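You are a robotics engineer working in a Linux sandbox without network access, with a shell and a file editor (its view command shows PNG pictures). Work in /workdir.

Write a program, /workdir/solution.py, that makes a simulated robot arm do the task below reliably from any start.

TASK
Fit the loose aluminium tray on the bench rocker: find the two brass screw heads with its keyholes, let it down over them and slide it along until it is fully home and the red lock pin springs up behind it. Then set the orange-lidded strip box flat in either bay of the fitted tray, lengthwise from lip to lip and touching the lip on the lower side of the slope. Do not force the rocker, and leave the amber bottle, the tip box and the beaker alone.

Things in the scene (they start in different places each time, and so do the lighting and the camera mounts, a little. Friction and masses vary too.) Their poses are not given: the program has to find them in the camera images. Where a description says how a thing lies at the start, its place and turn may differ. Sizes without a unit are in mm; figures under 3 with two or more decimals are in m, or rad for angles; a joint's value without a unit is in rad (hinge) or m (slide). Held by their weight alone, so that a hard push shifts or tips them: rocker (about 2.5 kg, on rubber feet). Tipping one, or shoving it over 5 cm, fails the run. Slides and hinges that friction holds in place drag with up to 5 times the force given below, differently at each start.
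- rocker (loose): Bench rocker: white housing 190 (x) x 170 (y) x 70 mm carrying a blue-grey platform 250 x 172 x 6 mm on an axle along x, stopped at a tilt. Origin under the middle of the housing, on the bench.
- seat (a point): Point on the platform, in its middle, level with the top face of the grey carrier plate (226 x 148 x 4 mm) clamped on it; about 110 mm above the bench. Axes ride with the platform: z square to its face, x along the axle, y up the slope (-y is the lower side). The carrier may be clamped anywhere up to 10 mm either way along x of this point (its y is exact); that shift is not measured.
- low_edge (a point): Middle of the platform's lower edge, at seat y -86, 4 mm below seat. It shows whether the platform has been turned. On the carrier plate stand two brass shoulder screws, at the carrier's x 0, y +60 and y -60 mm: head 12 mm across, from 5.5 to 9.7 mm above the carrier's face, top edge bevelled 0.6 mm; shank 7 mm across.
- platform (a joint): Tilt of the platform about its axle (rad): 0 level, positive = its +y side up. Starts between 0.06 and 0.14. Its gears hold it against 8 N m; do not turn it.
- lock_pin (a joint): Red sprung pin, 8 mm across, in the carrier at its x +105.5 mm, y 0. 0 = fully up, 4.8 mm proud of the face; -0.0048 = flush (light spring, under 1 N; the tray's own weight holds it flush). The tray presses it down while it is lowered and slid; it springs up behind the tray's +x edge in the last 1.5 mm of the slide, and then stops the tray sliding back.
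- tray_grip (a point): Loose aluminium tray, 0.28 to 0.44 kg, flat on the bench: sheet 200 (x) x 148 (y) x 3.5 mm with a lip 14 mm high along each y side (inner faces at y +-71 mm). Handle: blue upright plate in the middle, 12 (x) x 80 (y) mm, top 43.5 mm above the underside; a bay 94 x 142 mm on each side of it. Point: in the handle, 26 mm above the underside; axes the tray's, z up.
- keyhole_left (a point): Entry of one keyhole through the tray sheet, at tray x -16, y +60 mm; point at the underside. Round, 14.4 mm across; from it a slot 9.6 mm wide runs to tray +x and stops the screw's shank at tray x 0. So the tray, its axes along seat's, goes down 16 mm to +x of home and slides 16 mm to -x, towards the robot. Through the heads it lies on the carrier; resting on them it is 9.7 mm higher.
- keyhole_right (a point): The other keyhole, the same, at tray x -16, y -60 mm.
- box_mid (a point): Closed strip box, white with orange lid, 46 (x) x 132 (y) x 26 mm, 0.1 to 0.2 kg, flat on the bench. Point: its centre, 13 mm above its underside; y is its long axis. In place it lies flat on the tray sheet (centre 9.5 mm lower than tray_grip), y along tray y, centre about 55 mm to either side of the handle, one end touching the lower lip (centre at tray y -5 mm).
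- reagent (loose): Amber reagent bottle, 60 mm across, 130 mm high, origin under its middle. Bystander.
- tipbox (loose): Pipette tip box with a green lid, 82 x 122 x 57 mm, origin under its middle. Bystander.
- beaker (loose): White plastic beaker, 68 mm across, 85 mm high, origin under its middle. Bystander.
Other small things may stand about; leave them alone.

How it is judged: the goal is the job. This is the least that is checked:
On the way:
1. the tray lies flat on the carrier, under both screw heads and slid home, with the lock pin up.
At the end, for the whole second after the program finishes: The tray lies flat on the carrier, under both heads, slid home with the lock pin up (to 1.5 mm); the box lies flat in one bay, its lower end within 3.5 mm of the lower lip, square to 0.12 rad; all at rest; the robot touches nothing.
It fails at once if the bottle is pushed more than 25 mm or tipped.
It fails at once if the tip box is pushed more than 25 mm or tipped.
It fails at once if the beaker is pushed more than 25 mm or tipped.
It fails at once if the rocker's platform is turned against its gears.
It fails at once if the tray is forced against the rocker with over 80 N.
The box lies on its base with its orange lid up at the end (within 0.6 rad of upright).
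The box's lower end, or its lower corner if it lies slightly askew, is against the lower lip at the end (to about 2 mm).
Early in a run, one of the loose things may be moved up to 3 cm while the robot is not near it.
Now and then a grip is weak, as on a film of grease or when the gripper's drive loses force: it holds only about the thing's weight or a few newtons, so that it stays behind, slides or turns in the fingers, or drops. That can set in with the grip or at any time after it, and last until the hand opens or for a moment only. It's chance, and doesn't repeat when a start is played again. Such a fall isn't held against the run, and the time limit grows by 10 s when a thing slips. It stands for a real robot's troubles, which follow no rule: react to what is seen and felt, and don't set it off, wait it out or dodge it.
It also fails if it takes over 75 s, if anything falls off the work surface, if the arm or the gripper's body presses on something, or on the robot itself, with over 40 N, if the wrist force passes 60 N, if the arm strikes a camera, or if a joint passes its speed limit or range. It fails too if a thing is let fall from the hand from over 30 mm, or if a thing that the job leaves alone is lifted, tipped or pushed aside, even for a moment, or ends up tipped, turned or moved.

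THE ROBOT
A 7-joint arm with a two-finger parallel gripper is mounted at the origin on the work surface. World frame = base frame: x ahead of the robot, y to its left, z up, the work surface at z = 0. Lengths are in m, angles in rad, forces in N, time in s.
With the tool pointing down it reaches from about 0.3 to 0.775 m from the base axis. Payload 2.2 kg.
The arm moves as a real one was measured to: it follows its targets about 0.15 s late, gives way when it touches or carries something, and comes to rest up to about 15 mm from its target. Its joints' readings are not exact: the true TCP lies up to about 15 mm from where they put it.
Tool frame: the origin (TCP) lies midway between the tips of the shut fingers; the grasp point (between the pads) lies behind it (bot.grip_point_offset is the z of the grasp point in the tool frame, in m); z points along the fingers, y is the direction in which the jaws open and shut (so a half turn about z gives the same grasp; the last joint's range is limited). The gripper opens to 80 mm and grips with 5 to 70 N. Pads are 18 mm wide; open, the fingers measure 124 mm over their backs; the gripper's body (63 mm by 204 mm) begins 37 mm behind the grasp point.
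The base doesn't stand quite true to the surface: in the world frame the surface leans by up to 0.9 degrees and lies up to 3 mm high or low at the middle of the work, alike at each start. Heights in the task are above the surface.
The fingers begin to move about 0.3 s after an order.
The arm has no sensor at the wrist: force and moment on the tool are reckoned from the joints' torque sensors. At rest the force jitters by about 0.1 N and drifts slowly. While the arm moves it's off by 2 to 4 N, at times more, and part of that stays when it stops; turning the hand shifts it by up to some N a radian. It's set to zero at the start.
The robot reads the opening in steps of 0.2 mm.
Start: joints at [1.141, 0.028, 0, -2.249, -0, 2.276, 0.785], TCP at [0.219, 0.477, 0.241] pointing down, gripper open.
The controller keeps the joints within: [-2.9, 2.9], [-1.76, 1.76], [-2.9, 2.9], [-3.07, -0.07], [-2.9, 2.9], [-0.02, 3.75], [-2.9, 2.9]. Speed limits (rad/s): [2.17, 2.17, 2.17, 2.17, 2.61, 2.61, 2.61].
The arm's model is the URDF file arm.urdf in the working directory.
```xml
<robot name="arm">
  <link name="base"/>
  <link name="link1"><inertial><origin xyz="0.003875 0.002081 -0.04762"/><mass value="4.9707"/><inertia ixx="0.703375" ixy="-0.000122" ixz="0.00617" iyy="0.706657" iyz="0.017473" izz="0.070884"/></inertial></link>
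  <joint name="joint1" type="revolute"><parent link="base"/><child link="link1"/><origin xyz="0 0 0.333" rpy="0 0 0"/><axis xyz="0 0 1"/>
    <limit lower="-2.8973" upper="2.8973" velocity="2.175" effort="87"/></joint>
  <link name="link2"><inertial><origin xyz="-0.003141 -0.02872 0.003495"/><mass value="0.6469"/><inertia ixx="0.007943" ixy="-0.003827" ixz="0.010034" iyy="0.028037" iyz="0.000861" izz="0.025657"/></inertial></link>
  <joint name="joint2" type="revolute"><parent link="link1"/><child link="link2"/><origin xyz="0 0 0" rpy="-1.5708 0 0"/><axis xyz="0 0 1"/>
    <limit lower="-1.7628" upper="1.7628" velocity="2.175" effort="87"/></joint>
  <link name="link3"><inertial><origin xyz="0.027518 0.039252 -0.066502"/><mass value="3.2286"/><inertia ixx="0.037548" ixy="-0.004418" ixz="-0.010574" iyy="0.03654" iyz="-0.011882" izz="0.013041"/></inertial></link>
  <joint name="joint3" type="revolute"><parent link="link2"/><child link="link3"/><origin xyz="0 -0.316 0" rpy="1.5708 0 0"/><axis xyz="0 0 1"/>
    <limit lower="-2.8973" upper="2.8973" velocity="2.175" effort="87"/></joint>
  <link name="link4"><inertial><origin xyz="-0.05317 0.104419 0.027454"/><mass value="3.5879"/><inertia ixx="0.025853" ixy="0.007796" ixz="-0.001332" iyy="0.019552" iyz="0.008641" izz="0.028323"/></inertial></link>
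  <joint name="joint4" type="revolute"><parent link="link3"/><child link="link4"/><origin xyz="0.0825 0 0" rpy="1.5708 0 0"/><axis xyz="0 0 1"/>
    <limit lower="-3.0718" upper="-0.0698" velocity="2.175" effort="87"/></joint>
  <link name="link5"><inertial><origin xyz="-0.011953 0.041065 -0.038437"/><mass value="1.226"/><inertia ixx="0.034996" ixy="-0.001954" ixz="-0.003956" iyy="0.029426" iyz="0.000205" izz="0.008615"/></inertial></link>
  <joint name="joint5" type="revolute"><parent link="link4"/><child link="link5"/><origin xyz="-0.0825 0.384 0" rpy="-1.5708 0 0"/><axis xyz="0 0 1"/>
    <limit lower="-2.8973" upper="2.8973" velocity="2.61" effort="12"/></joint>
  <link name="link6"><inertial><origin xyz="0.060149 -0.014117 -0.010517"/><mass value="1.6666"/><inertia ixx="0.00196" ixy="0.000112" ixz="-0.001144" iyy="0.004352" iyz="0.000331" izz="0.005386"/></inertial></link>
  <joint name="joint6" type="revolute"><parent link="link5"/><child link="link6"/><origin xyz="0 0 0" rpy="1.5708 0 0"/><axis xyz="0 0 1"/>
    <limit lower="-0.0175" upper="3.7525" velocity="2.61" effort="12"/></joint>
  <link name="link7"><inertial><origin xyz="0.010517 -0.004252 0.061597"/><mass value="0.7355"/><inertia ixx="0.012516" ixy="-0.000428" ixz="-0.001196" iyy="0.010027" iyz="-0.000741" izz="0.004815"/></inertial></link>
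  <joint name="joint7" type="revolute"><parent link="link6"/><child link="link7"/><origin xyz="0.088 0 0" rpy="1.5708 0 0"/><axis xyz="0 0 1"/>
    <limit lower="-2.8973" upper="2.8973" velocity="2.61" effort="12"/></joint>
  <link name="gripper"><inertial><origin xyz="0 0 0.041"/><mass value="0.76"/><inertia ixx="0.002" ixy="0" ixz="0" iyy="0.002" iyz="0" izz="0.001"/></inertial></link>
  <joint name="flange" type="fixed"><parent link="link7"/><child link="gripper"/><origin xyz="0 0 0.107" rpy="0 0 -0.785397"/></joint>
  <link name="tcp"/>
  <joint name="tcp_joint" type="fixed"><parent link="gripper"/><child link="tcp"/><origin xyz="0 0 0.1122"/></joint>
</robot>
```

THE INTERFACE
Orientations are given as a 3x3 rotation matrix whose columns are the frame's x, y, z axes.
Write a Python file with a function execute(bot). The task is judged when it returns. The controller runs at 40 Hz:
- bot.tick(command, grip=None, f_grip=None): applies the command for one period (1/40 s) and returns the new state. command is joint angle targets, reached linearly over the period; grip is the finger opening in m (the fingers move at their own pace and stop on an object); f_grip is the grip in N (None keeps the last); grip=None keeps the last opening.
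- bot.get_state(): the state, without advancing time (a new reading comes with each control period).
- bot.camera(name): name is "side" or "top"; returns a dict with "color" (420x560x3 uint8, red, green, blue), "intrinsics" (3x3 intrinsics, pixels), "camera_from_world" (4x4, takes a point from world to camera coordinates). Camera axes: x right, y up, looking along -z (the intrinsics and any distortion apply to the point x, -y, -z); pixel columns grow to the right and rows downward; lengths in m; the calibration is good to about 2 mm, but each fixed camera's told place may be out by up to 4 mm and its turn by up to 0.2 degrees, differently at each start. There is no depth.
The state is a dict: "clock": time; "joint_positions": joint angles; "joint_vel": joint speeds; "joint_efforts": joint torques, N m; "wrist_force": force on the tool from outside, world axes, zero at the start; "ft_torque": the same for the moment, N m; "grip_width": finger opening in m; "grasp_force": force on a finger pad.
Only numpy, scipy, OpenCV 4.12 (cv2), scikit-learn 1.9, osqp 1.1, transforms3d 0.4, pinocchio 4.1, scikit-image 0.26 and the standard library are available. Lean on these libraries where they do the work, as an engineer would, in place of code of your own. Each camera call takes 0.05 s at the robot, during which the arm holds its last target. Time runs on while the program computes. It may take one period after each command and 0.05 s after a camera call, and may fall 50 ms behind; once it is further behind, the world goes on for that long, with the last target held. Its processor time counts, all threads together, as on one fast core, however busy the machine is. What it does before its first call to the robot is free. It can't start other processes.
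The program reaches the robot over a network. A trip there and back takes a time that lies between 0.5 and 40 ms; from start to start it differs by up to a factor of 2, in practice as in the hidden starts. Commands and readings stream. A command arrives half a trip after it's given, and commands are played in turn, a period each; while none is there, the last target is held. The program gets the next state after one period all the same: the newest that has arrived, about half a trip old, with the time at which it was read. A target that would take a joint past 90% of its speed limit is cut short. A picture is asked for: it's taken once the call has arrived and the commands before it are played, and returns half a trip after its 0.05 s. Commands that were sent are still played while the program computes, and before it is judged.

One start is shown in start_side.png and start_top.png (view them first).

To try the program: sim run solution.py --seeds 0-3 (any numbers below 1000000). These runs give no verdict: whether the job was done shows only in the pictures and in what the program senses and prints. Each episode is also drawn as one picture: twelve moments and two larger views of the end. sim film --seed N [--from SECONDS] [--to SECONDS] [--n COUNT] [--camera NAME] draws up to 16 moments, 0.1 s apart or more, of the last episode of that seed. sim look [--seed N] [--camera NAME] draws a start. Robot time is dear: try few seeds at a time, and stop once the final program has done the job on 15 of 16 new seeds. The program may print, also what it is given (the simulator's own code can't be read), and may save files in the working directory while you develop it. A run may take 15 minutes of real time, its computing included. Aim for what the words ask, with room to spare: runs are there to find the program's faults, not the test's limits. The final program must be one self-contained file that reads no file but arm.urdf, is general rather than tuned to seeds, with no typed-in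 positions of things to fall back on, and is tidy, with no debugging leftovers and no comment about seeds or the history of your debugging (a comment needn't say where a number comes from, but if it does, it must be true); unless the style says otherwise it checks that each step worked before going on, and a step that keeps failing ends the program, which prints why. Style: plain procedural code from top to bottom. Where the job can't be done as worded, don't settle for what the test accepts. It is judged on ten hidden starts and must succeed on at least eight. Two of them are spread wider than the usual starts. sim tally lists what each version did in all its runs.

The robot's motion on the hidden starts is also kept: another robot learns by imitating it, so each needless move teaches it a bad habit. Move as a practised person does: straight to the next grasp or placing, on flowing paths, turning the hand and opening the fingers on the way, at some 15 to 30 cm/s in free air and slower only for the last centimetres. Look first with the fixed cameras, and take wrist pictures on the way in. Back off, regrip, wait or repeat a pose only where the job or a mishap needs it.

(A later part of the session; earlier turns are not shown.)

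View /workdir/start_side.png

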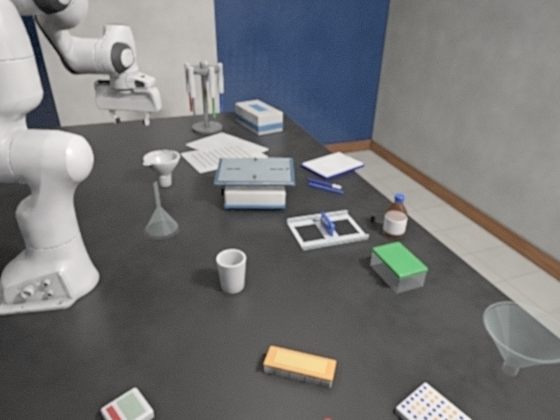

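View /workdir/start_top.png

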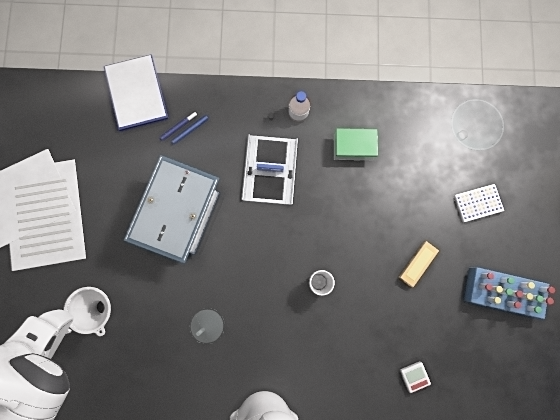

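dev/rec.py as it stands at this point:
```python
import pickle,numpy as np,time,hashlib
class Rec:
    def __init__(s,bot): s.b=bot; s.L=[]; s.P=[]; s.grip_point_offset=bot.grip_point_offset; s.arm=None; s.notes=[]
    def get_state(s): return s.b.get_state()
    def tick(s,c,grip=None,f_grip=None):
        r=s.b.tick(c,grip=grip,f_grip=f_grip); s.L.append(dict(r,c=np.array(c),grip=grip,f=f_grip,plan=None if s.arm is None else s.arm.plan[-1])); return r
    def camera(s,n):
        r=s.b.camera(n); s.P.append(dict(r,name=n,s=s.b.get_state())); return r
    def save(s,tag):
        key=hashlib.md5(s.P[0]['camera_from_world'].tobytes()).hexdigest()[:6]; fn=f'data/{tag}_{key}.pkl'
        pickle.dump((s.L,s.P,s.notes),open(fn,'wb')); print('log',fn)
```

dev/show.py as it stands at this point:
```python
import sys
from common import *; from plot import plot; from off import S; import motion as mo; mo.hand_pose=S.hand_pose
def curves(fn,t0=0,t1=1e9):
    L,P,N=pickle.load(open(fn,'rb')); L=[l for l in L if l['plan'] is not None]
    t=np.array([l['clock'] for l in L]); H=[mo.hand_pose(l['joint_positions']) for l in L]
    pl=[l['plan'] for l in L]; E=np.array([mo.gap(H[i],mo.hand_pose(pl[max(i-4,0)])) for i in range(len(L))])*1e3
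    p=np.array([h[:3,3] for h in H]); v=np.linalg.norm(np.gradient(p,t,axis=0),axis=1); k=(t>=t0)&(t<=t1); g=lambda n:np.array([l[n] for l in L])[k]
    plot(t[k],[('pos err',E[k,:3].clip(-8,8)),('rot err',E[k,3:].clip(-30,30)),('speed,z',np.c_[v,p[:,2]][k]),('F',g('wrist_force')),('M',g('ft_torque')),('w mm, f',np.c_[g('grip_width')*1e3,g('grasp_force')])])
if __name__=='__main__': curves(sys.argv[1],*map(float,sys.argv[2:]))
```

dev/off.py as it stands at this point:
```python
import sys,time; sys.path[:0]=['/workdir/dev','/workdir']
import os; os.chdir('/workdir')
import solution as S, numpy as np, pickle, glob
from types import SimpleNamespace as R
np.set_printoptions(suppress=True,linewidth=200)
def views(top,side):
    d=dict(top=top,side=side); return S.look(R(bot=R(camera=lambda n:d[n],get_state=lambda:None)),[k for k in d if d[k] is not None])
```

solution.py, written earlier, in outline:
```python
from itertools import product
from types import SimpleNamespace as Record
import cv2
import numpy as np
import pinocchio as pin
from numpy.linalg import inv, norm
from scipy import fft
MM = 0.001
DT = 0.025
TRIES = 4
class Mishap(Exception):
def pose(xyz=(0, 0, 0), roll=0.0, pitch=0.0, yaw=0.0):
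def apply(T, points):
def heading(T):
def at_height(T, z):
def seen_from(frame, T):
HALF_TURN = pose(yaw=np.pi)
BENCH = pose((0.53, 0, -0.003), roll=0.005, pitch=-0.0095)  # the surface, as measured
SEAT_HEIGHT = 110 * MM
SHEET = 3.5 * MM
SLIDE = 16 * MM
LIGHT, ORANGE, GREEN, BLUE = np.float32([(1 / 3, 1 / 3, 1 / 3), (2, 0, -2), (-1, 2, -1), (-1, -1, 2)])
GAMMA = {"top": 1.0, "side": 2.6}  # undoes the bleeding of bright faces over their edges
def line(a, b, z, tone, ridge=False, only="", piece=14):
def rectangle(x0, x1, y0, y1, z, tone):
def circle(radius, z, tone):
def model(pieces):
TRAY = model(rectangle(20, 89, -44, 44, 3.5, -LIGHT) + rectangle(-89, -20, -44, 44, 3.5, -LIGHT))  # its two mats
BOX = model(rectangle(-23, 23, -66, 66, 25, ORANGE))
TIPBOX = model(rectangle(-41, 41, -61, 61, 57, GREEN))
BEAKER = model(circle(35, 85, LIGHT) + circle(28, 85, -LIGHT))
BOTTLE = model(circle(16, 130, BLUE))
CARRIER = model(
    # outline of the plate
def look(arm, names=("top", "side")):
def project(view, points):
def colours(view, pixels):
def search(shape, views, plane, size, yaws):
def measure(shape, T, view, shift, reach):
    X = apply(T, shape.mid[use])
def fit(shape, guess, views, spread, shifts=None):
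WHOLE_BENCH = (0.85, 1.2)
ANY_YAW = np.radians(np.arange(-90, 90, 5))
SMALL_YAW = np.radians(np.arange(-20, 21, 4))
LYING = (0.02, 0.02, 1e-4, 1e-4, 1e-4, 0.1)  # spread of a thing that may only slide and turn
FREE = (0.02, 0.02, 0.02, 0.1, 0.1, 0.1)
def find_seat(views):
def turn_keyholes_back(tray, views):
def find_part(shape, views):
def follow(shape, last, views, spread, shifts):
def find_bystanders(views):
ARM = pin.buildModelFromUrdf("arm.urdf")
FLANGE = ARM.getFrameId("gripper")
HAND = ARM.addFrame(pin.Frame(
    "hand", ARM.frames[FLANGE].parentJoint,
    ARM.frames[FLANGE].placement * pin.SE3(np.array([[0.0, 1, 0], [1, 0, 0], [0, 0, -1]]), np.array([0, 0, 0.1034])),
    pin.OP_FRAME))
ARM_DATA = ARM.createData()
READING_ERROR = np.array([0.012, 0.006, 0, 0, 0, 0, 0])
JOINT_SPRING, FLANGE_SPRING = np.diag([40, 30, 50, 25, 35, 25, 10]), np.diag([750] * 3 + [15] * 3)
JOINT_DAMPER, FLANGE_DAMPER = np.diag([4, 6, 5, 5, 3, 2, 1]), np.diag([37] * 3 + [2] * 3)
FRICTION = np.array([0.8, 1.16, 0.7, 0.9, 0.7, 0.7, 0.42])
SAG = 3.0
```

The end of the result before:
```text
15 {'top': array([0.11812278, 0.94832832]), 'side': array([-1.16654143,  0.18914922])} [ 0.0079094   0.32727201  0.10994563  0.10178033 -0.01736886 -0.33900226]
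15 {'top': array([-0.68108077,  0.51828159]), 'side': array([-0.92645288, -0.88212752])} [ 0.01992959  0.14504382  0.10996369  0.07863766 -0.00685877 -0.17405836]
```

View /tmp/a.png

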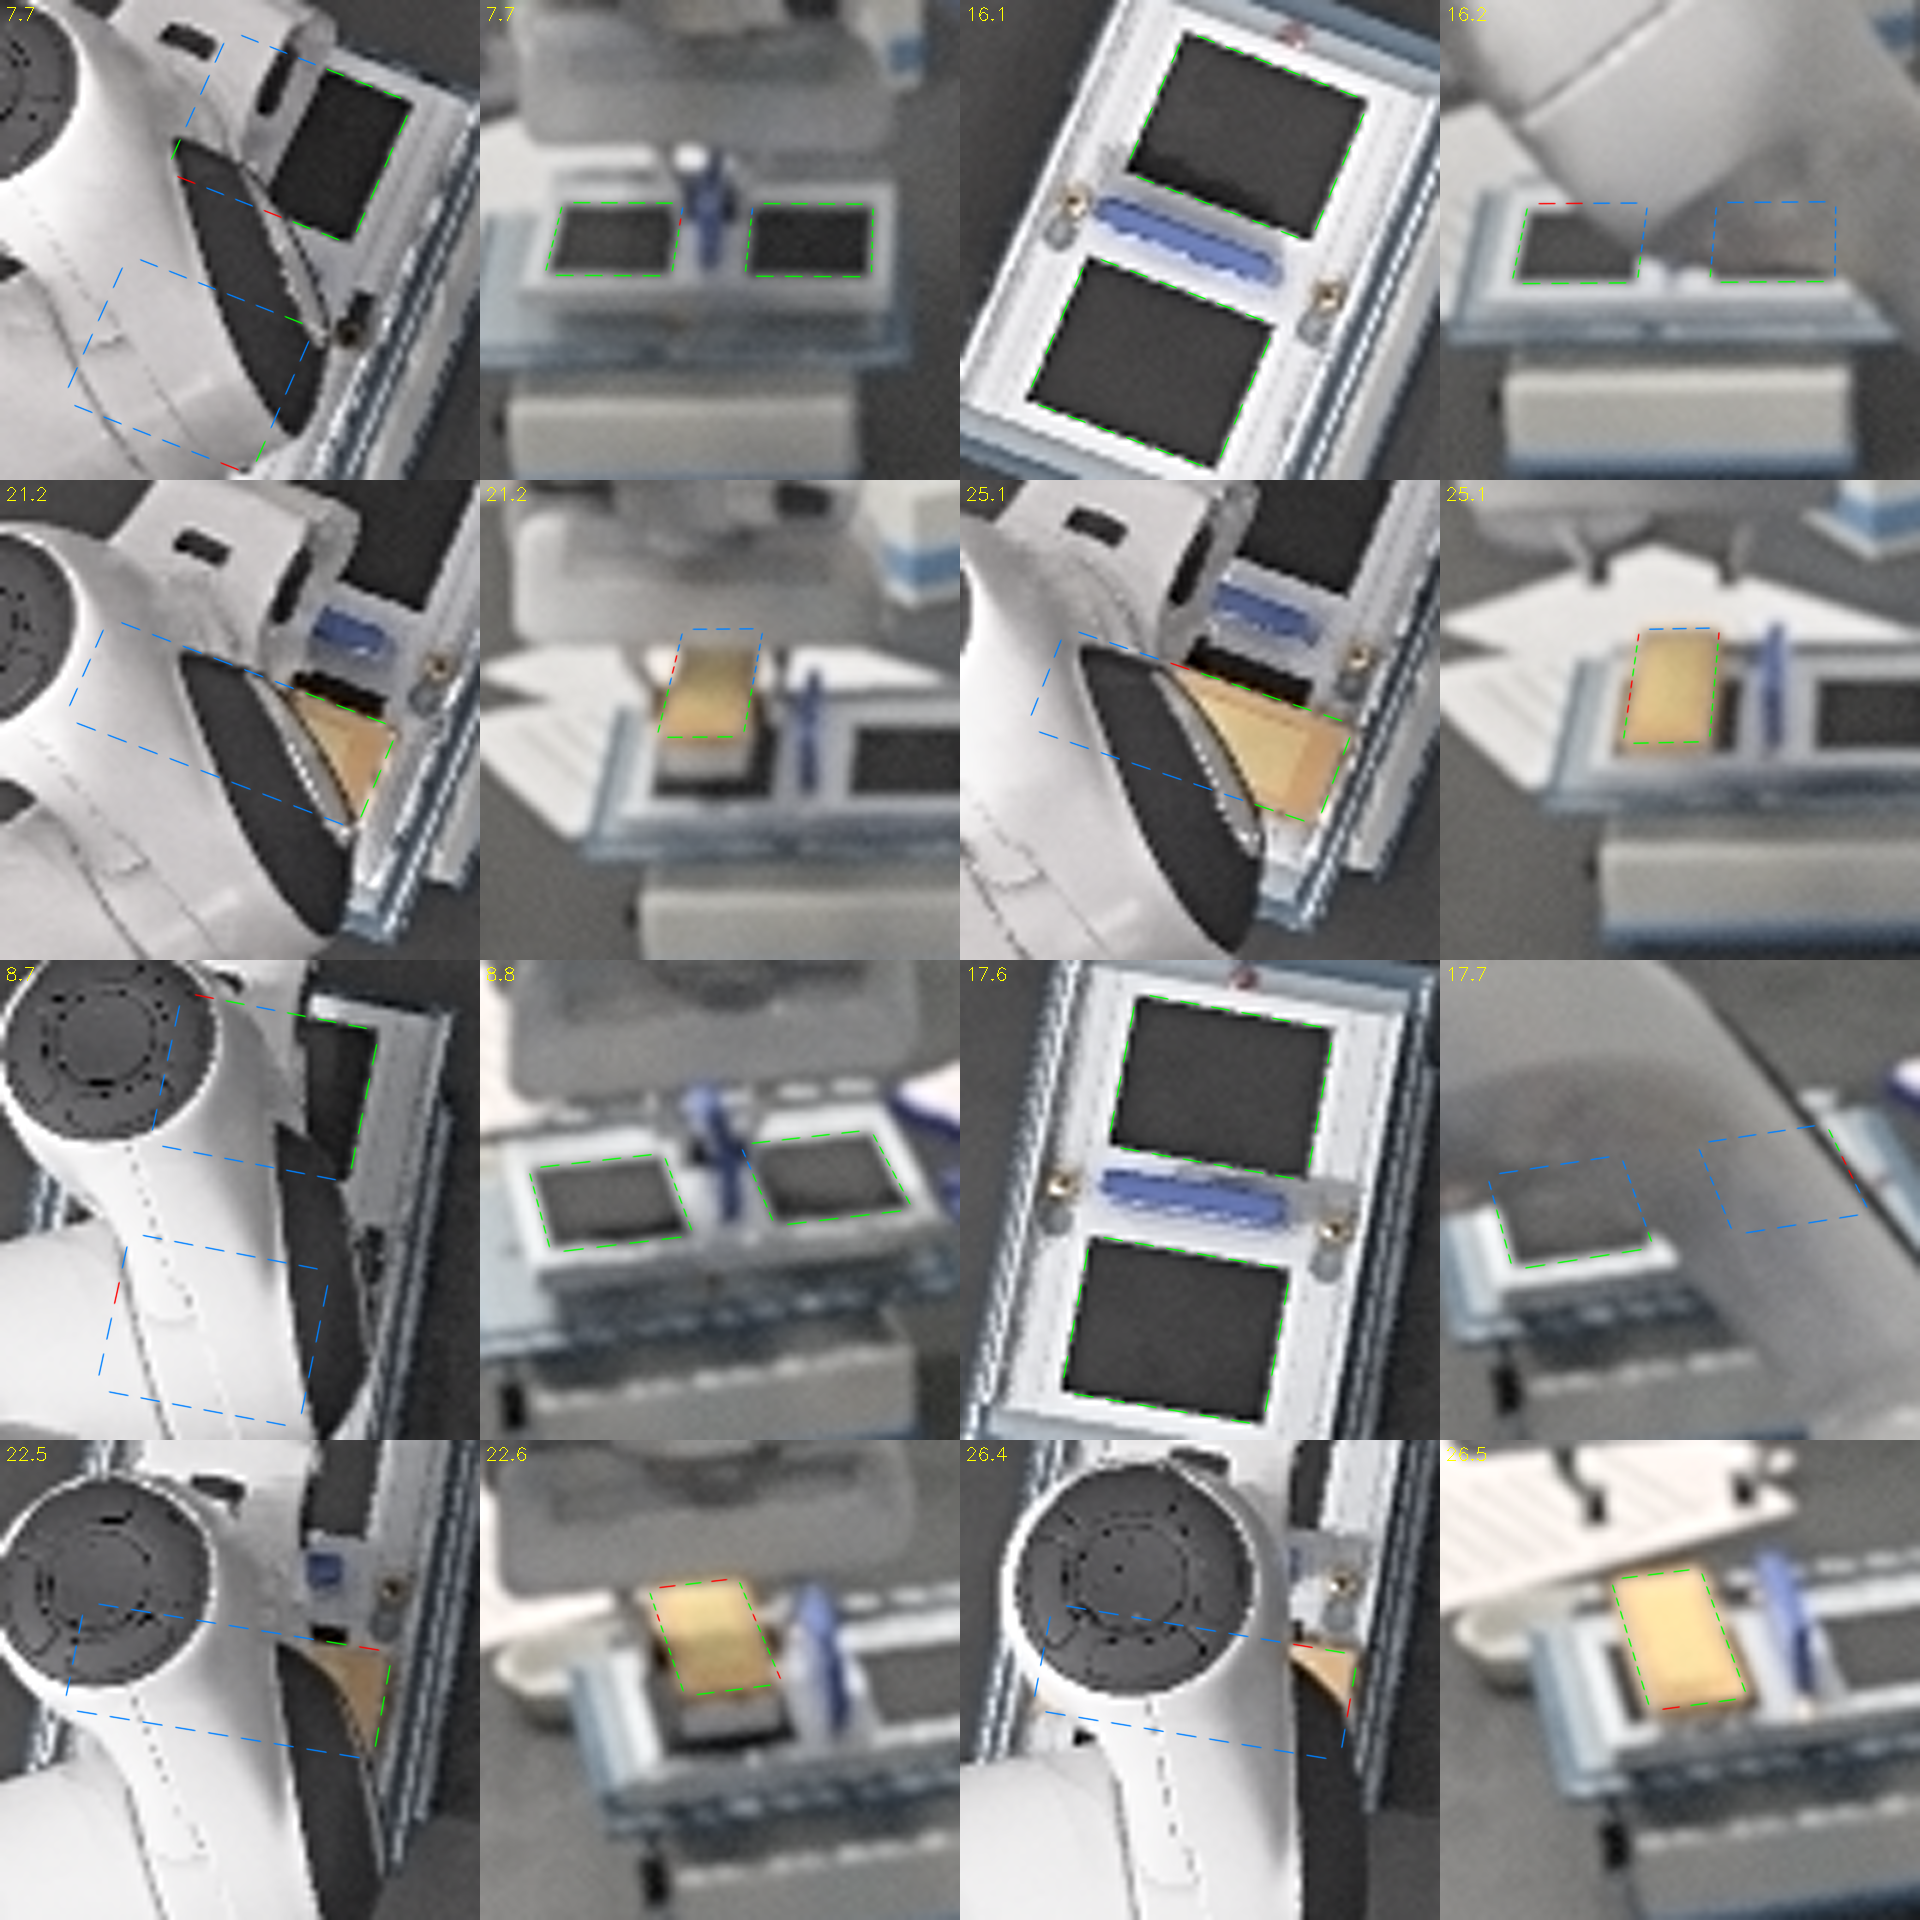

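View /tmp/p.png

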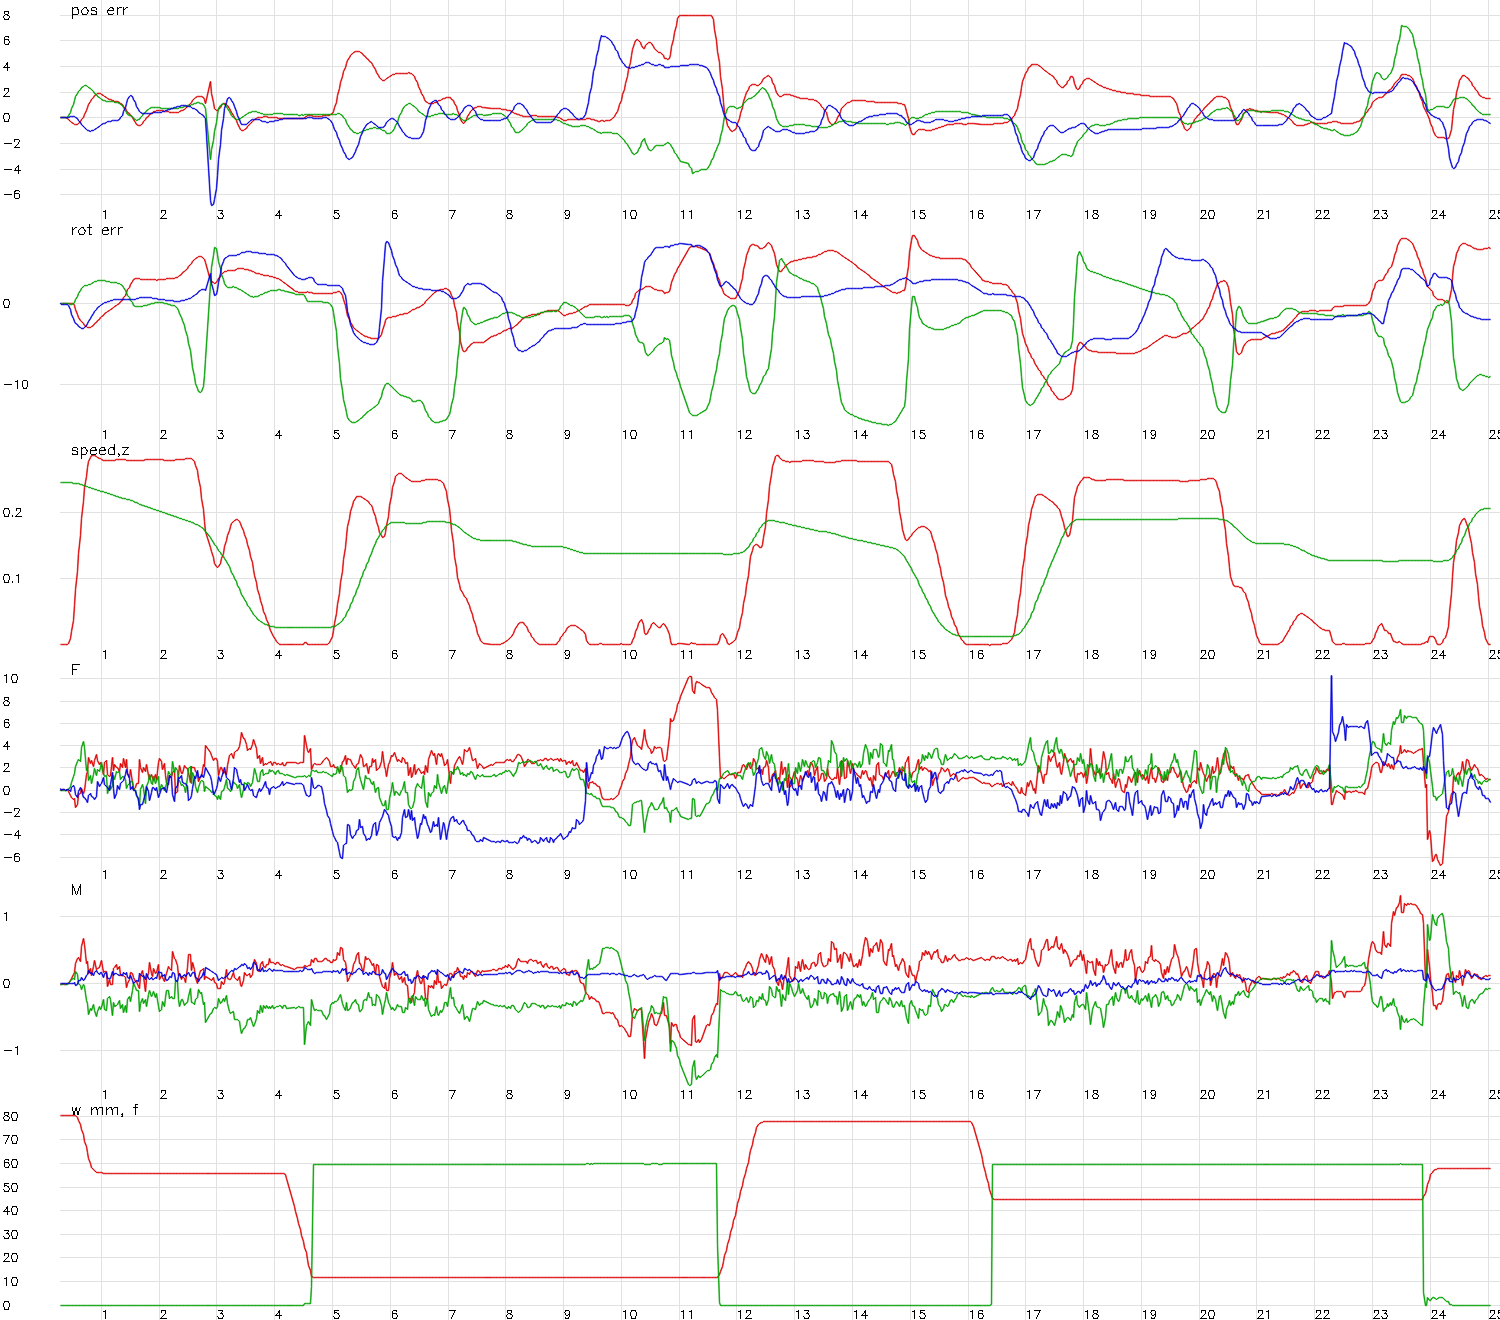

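```bash
cd /workdir; cat > dev/cal.py <<'E'
import sys; sys.path[:0]=['/workdir/dev','/workdir']
import solution as S, numpy as np
from rec import Rec
def execute(bot):
    bot=Rec(bot)
    try: run(bot)
    finally: bot.save('cal')
def run(bot):
    arm=bot.arm=S.start_arm(bot); views=S.look(arm)
    scene=S.Record(bystanders=S.find_bystanders(views)); scene.seat,scene.shifts=S.find_seat(views)
    scene.tray,_,scene.tray_shifts=S.find_part(S.TRAY,views)
    S.pick_tray(arm,scene); S.move(arm,S.at_height(arm.goal,.21),.2)
    for x,y,z,r,p,w in [(.62,-.15,.21,-.3,0,0),(.55,-.4,.2,0,0,-1.6),(.42,-.38,.2,.1,-.2,-.1),(.42,-.25,.22,0,.3,.9),(.66,.05,.21,0,0,1.2),(.62,.25,.22,-.3,0,.3),(.5,.33,.19,0,0,-.3),(.48,.3,.23,0,-.3,-1.3),(.42,.2,.19,0,0,0),(.42,.25,.22,0,.25,1.4),(.55,.2,.19,0,0,.1)]:
        S.move(arm,S.pose((x,y,z),r,p,w),.28); S.arrive(arm,.003); S.look(arm)
    for d in [(0,.008,0),(0,0,0),(.008,0,0),(0,0,0)]:
        S.move(arm,S.pose(np.add((.55,.2,.19),d),0,0,.1),.05); S.arrive(arm,.003); S.look(arm)
E
sim run dev/cal.py --seeds 6-8; cd dev; python show.py /workdir/data/run_09f20d.pkl 8 20
```

View /tmp/p.png

```text
seed 6: ran (28.72 s, 0.16 s of it while the program computed)
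  peaks (forces smoothed over 0.04 s; joint_speed as a share of its limit): {'wrist_N': 5.31, 'joint_speed': 0.83}
  printed:
    seat 0.65 [-0.0002  0.     -0.     -0.      0.      0.    ]
    log data/cal_bd427d.pkl
seed 7: ran (28.72 s, 0.23 s of it while the program computed)
  peaks (forces smoothed over 0.04 s; joint_speed as a share of its limit): {'wrist_N': 4.03, 'joint_speed': 0.83}
  printed:
    seat 0.65 [ 0.0001 -0.     -0.     -0.      0.      0.    ]
    log data/cal_4e03dc.pkl
seed 8: ran (28.97 s, 0.17 s of it while the program computed)
  peaks (forces smoothed over 0.04 s; joint_speed as a share of its limit): {'wrist_N': 4.01, 'joint_speed': 0.83}
  printed:
    seat 0.7375 [ 0.0001  0.     -0.     -0.     -0.     -0.0001]
    log data/cal_f97216.pkl
seed 6 drawn, picture: /workdir/pics/film_50_6.png
seed 7 drawn, picture: /workdir/pics/film_50_7.png
seed 8 drawn, picture: /workdir/pics/film_50_8.png
3 run
```

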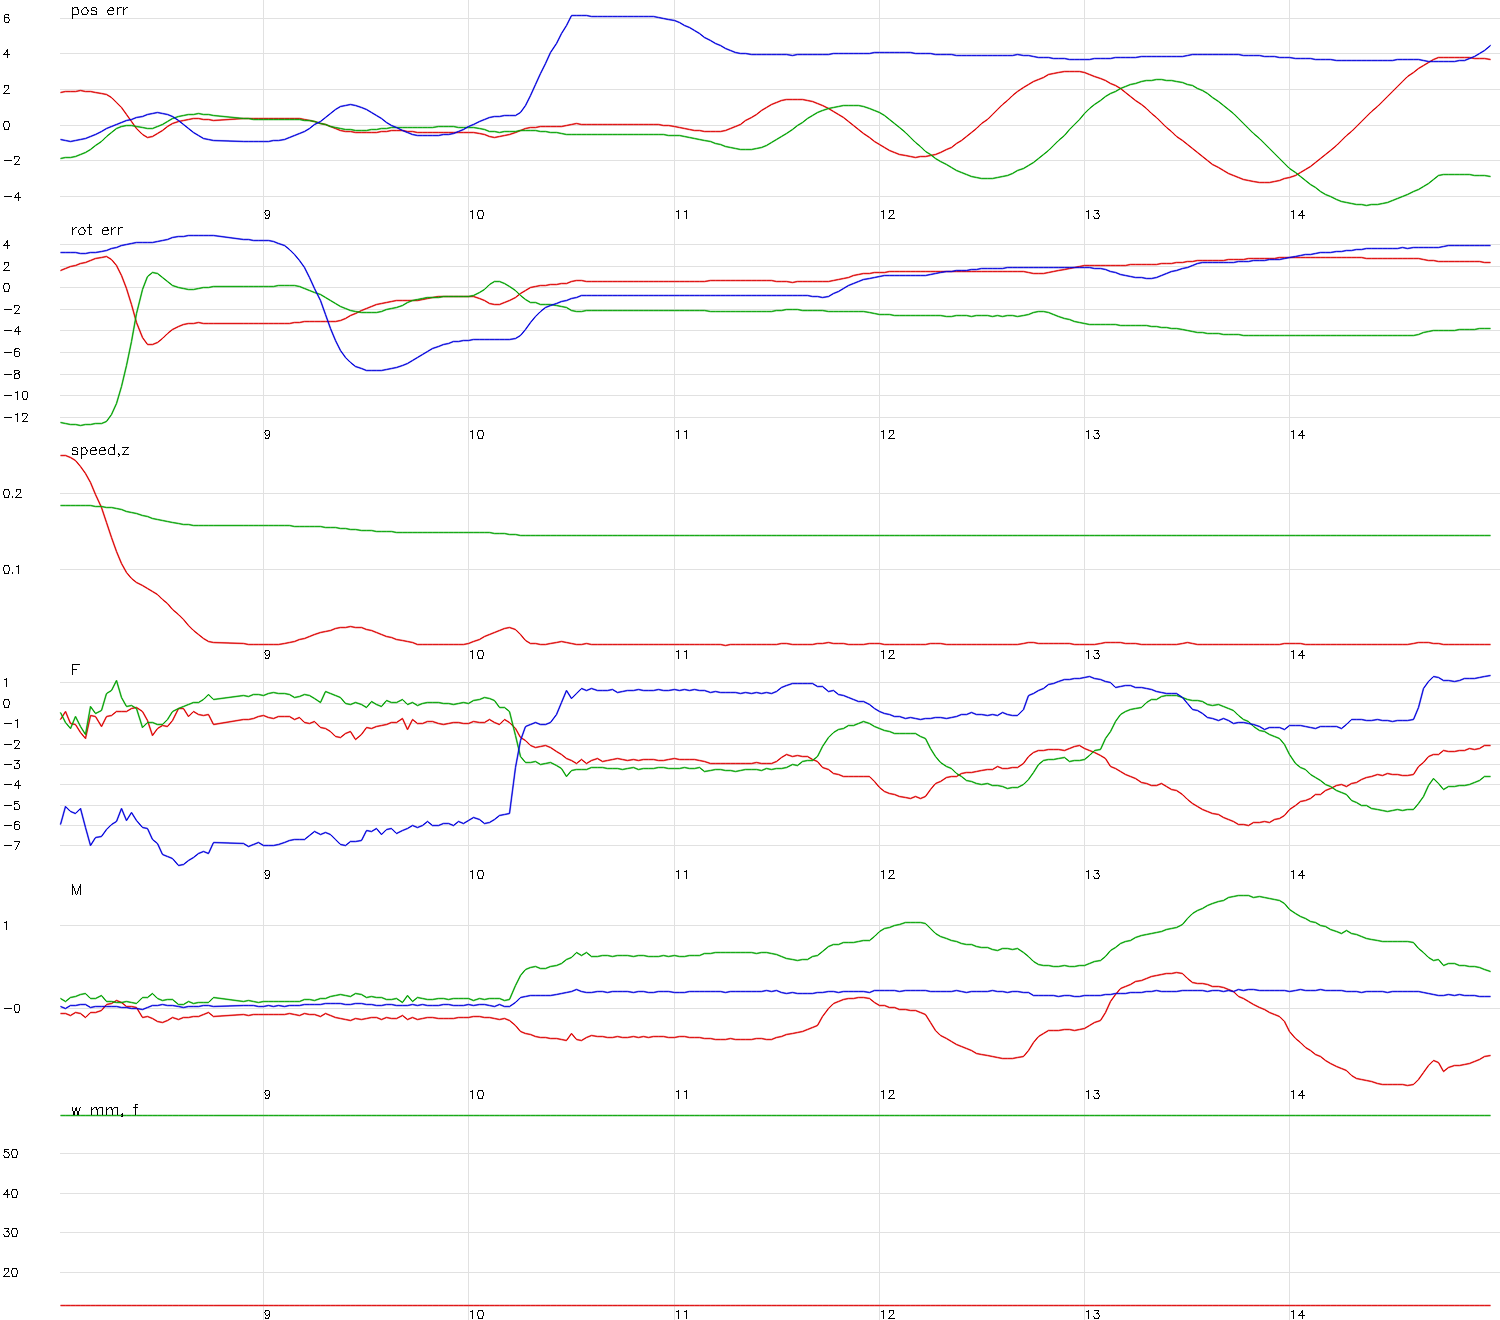

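```bash
cd /workdir/dev; cat > ba.py <<'E'
from off import *
import pinocchio as pin
from scipy.optimize import least_squares
G0=S.pose((0,0,.029),-.1); obs=[]; runs=[]
for r,fn in enumerate(sorted(glob.glob('data/cal_*'))):
    L,P,N=pickle.load(open(fn,'rb')); V0=views(P[0],P[1]); seat,sh=S.find_seat(V0); runs.append(fn); G=G0
    tt=np.array([l['clock'] for l in L]); QQ=np.array([l['joint_positions'] for l in L])
    for i in range(5,len(P),2):
        V=views(P[i],P[i+1]); q=P[i]['s']['joint_positions']; H=S.hand_pose(q)
        T,s=S.follow(S.TRAY,H@S.inv(G),V,(.01,.01,.01,.02,.02,.02),sh); T,s,sh2=S.fit(S.TRAY,T,V,(.01,.01,.01,.02,.02,.02))
        k=np.searchsorted(tt,P[i]['s']['clock'])-1; sg=np.zeros(7)
        for j in range(7):
            d=q[j]-QQ[:k,j]; m=np.flatnonzero(abs(d)>.002); sg[j]=np.sign(d[m[-1]]) if len(m) else 0
        n=[]
        for c,v in enumerate(V):
            X,nm,rate,off,w=S.measure(S.TRAY,T,v,sh2[v.name],1.5); ok=(w>.6)&(abs(off)<.6); n.append(ok.sum())
            u=S.project(v,X)+sh2[v.name]+nm*off[:,None]
            obs.append(dict(r=r,i=i,c=c,q=P[i+c]['s']['joint_positions'],sg=sg,X=S.TRAY.mid[ok],n=nm[ok],u=u[ok],K=P[i+c]['intrinsics'],C=P[i+c]['camera_from_world']))
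        print(r,i,n,(S.seen_from(H@S.inv(G),T)*1e3).round(1))
pickle.dump(obs,open('/tmp/obs.pkl','wb'))
E
python ba.py
cat > ba2.py <<'E'
from off import *
import pinocchio as pin
from scipy.optimize import least_squares
obs=pickle.load(open('/tmp/obs.pkl','rb')); S.READING_ERROR=np.zeros(7); nr=3
for o in obs: o['g']=pin.computeGeneralizedGravity(S.ARM,S.ARM_DATA,o['q']).copy()
def se(x): return pin.SE3(pin.exp3(x[3:]),x[:3]).homogeneous
def run(so,sc,sb,perrun=1e-6):
    sig=np.r_[[so]*7,[sc]*7,[sb]*7,np.tile(np.r_[[.0023]*3,[.002]*3,[.0023]*3,[.002]*3,.0002,.01,.01,.03,.001,.001,[perrun]*7],nr)]
    def res(z,split=False):
        p=z*sig; out=[]
        for o in obs:
            e=p[21+25*o['r']:][:25]; T=S.hand_pose(o['q']+p[:7]+e[18:]-p[7:14]*o['g']-p[14:21]*o['sg'])@S.inv(S.pose((0,0,.029),-.1))@se(e[12:18])
            Y=S.apply(se(e[6*o['c']:][:6])@o['C']@T,o['X'])*[1,-1,-1]@o['K'].T
            out.append(((Y[:,:2]/Y[:,2:]-o['u'])*o['n']).sum(1))
        return out if split else np.r_[np.concatenate(out)/.5,z]
    r=least_squares(res,np.zeros(len(sig)),loss='soft_l1',max_nfev=15); p=r.x*sig; sd=np.sqrt(np.diag(np.linalg.inv(r.jac.T@r.jac)))*sig
    o=res(r.x,True); print('rms',[np.concatenate(o[c::2]).std().round(3) for c in (0,1)],r.cost)
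    print(' off',(p[:7]*1e3).round(1),(sd[:7]*1e3).round(1),'\n comp',(p[7:14]*1e3).round(3),(sd[7:14]*1e3).round(2),'\n back',(p[14:21]*1e3).round(2)); print((p[21:].reshape(nr,25)*1e3).round(1))
run(.02,1e-9,1e-9); run(.02,3e-4,1e-9); run(.02,3e-4,.002); run(.02,1e-9,1e-9,.005)
E
python ba2.py
```

```text
0 5 [np.int64(13), np.int64(29)] [ -7.7   0.3   1.2 -20.1   4.6 -24.3]
0 7 [np.int64(1), np.int64(23)] [ -0.8  -2.5  -0.3   6.5  12.9 -26.1]
0 9 [np.int64(10), np.int64(21)] [-7.  -0.7  7.4 23.4 12.3 -9.7]
0 11 [np.int64(8), np.int64(16)] [ -5.6   7.3   1.1   8.3  -6.9 -15.3]
0 13 [np.int64(6), np.int64(18)] [ -7.4   5.5   0.5  -4.4   2.4 -30.7]
0 15 [np.int64(28), np.int64(14)] [-10.1  -0.6   0.3 -75.7   5.2 -25.2]
0 17 [np.int64(12), np.int64(32)] [ -2.1  -5.5   2.6 -31.   -0.9 -31.7]
0 19 [np.int64(16), np.int64(16)] [  1.2  -9.5  -0.2  39.8  -0.3 -43.7]
0 21 [np.int64(10), np.int64(32)] [ -4.9  -4.3   3.4 -12.1   5.4 -14.2]
0 23 [np.int64(20), np.int64(18)] [ -5.4   7.3   1.    4.2 -48.9 -17.8]
0 25 [np.int64(10), np.int64(31)] [ -6.1  -3.4   3.3 -11.7   8.4 -15.2]
0 27 [np.int64(9), np.int64(31)] [ -4.6  -2.1   1.  -12.9   4.6 -24.5]
0 29 [np.int64(9), np.int64(31)] [ -4.9  -2.4   1.3 -10.1   2.5 -27.2]
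0 31 [np.int64(9), np.int64(31)] [ -4.7  -2.6   1.2  -9.    4.1 -23.1]
0 33 [np.int64(10), np.int64(31)] [ -5.6  -3.    2.1  -8.    6.3 -18.3]
1 5 [np.int64(14), np.int64(27)] [ -6.8   0.7   4.1  -9.5   1.4 -14.9]
1 7 [np.int64(1), np.int64(25)] [  1.2  -2.3   2.3   2.5  10.2 -17.1]
1 9 [np.int64(9), np.int64(21)] [  -4.3    0.1    4.  -103.8  -13.3  -30.5]
1 11 [np.int64(7), np.int64(26)] [ -3.8   9.3   1.    4.1 -11.4 -18.8]
1 13 [np.int64(7), np.int64(19)] [ -8.3   5.8   4.7 -11.4  -7.5 -21.3]
1 15 [np.int64(26), np.int64(10)] [ -7.7  -0.5   3.2 -60.1   5.4 -19.1]
1 17 [np.int64(11), np.int64(33)] [  0.1  -3.4   4.4 -27.1   4.5 -26.3]
1 19 [np.int64(18), np.int64(12)] [  7.6   0.9   3.9 -24.4  10.6 -10.2]
1 21 [np.int64(12), np.int64(36)] [ -3.   -2.    5.4 -16.    2.4 -14.4]
1 23 [np.int64(20), np.int64(21)] [ -2.5   7.   -1.7  -9.  -45.2 -25.6]
1 25 [np.int64(10), np.int64(35)] [ -4.8  -2.2   5.6  -8.1   7.1 -12.9]
1 27 [np.int64(9), np.int64(35)] [ -4.1  -1.5   4.3 -10.3   2.8 -23.2]
1 29 [np.int64(9), np.int64(32)] [ -4.   -1.6   4.3 -10.    4.7 -18.3]
1 31 [np.int64(8), np.int64(31)] [ -4.7  -2.3   4.4  -9.6   6.1 -13.4]
1 33 [np.int64(10), np.int64(32)] [ -4.7  -2.1   5.   -8.    5.7 -13.6]
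2 5 [np.int64(8), np.int64(33)] [ -1.7   4.3  -4.7  -3.7   0.3 -44.1]
2 7 [np.int64(2), np.int64(24)] [  9.4  -1.1   2.1  -3.3   6.4 -27.7]
2 9 [np.int64(9), np.int64(28)] [  -4.9   -3.5    0.9 -158.1   -4.4  -30.4]
2 11 [np.int64(8), np.int64(26)] [ -6.    6.9  -0.6   8.8 -12.7 -26.1]
2 13 [np.int64(5), np.int64(24)] [ -9.5   1.3  -6.2 -14.9  70.7 -41.1]
2 15 [np.int64(27), np.int64(15)] [ -5.3   0.8   0.8 -44.4   7.4 -25.5]
2 17 [np.int64(13), np.int64(29)] [  1.8  -2.6   1.4 -23.   12.7 -14.5]
2 19 [np.int64(18), np.int64(11)] [  5.5   3.7  -0.7 -35.    1.2 -20.8]
2 21 [np.int64(8), np.int64(34)] [ -1.5  -0.6   0.8 -11.8   4.3 -23.2]
2 23 [np.int64(20), np.int64(20)] [ -6.7   7.5   0.4   2.5   2.1 -29. ]
2 25 [np.int64(7), np.int64(29)] [-3.1 -1.7  1.5  2.8  9.1 -4.8]
2 27 [np.int64(7), np.int64(29)] [ -2.   -0.8  -0.   -2.6   5.7 -18.1]
2 29 [np.int64(7), np.int64(30)] [ -0.8   1.2  -1.6  -5.2  -0.3 -34.9]
2 31 [np.int64(6), np.int64(30)] [ -1.4   0.3  -0.5  -2.8   2.2 -26.2]
2 33 [np.int64(7), np.int64(29)] [ -1.5   0.2  -1.1  -0.5   2.9 -25.1]
rms [np.float64(0.43), np.float64(0.583)] 392.43285931174216
 off [ 5.7  8.5 -1.1 -5.6 12.7  0.7  7.9] [3.7 1.4 3.6 1.4 1.6 2.1 2.1] 
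 comp [-0.  0.  0. -0. -0.  0.  0.] [0. 0. 0. 0. 0. 0. 0.] 
 back [ 0. -0.  0. -0.  0.  0. -0.]
[[  1.6  -2.2  -0.3   0.4  -0.3   2.3  -2.2   0.4   0.5  -0.2   1.5   3.2   0.2   2.8   3.2 -16.9  -0.8  -0.2   0.   -0.    0.    0.    0.    0.    0. ]
 [  1.3  -1.7   0.8   0.4  -0.2   3.   -2.4   1.8   0.4  -0.1  -2.3   1.8   0.2   5.1   3.2 -14.3  -3.6   0.5  -0.   -0.   -0.   -0.   -0.   -0.   -0. ]
 [  1.3   0.    0.7   0.9  -0.7  -0.2   1.1  -2.4   2.7  -1.8   0.2  -1.3   0.1   7.1   3.6 -16.8  -0.8  -0.   -0.    0.   -0.    0.   -0.    0.    0. ]]
rms [np.float64(0.413), np.float64(0.56)] 355.98096890901945
 off [ 16.9 -11.6 -11.4  17.   12.2  -3.5   9.1] [4.2 4.  4.1 6.4 1.7 2.3 2.1] 
 comp [-0.     0.166  0.067  1.6   -0.008 -0.012  0.002] [0.3  0.06 0.3  0.34 0.3  0.3  0.3 ] 
 back [-0.  0. -0.  0. -0.  0. -0.]
[[  1.2  -0.1  -0.6   0.2  -0.8   1.5   0.7  -4.7   1.4   0.3   1.3   3.5   0.    2.8   5.1 -15.    0.1  -0.3   0.   -0.    0.   -0.    0.    0.    0. ]
 [  0.8   0.3   0.8   0.6  -0.9   1.9   0.   -3.6   1.3   0.7  -2.7   2.5  -0.    5.2   4.9 -13.1  -1.2   0.5  -0.   -0.   -0.   -0.    0.    0.   -0. ]
 [  0.8   2.2   0.4   0.8  -1.4  -1.1   4.1  -8.    3.3  -1.    0.1  -1.   -0.1   7.2   5.6 -15.6   0.1  -0.2  -0.    0.   -0.    0.   -0.   -0.    0. ]]
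rms [np.float64(0.407), np.float64(0.561)] 354.81034490423855
 off [ 14.7 -10.8  -9.   16.8  11.5  -3.7   9.6] [4.4 4.2 4.4 6.8 1.8 2.3 2.2] 
 comp [-0.     0.152  0.028  1.562 -0.012 -0.004  0.002] [0.3  0.07 0.29 0.36 0.3  0.3  0.3 ] 
 back [ 0.06  0.02 -0.   -0.    1.17  0.13  0.32]
[[  1.3  -0.   -0.5   0.1  -0.8   1.5   0.6  -4.3   1.5   0.2   1.4   3.2   0.    2.8   4.7 -14.7   0.1  -0.3   0.   -0.    0.    0.    0.   -0.    0. ]
 [  0.8   0.3   1.    0.5  -0.8   1.9   0.   -3.3   1.4   0.6  -2.6   2.2  -0.    5.2   4.6 -12.9  -1.2   0.5  -0.   -0.   -0.   -0.    0.    0.   -0. ]
 [  0.8   2.2   0.4   0.8  -1.4  -1.1   4.   -7.7   3.3  -1.    0.2  -1.3  -0.1   7.2   5.3 -15.6   0.1  -0.2  -0.    0.   -0.    0.   -0.   -0.    0. ]]
rms [np.float64(0.428), np.float64(0.58)] 388.90788966721436
 off [ 5.7  8.1 -1.2 -5.6 12.6  0.9  7.7] [4.6 3.4 4.6 3.3 3.5 3.5 3.8] 
 comp [-0.  0.  0.  0.  0. -0.  0.] [0. 0. 0. 0. 0. 0. 0.] 
 back [ 0. -0. -0.  0.  0.  0. -0.]
[[  2.2  -2.1  -0.4   0.2  -0.5   1.   -3.    0.1   0.9  -0.3   0.6   2.1   0.2   2.7   3.1 -17.8  -0.7   0.    1.1  -0.3   0.1  -0.5   1.1   0.8   0.6]
 [  1.   -1.2   0.9   0.3  -0.4   3.   -1.4   1.3   0.3  -0.1  -1.8   1.3   0.2   5.1   3.6 -14.9  -4.    0.2  -0.1  -1.5  -0.3  -1.7   1.4  -0.6  -2.8]
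 [  1.3  -0.4   0.6   1.   -0.4   0.5   0.8  -1.6   2.5  -1.8   0.4  -0.3   0.1   7.1   3.3 -15.7  -0.7  -0.   -0.6   2.4   0.1   1.9  -1.9  -0.1   2.6]]
```

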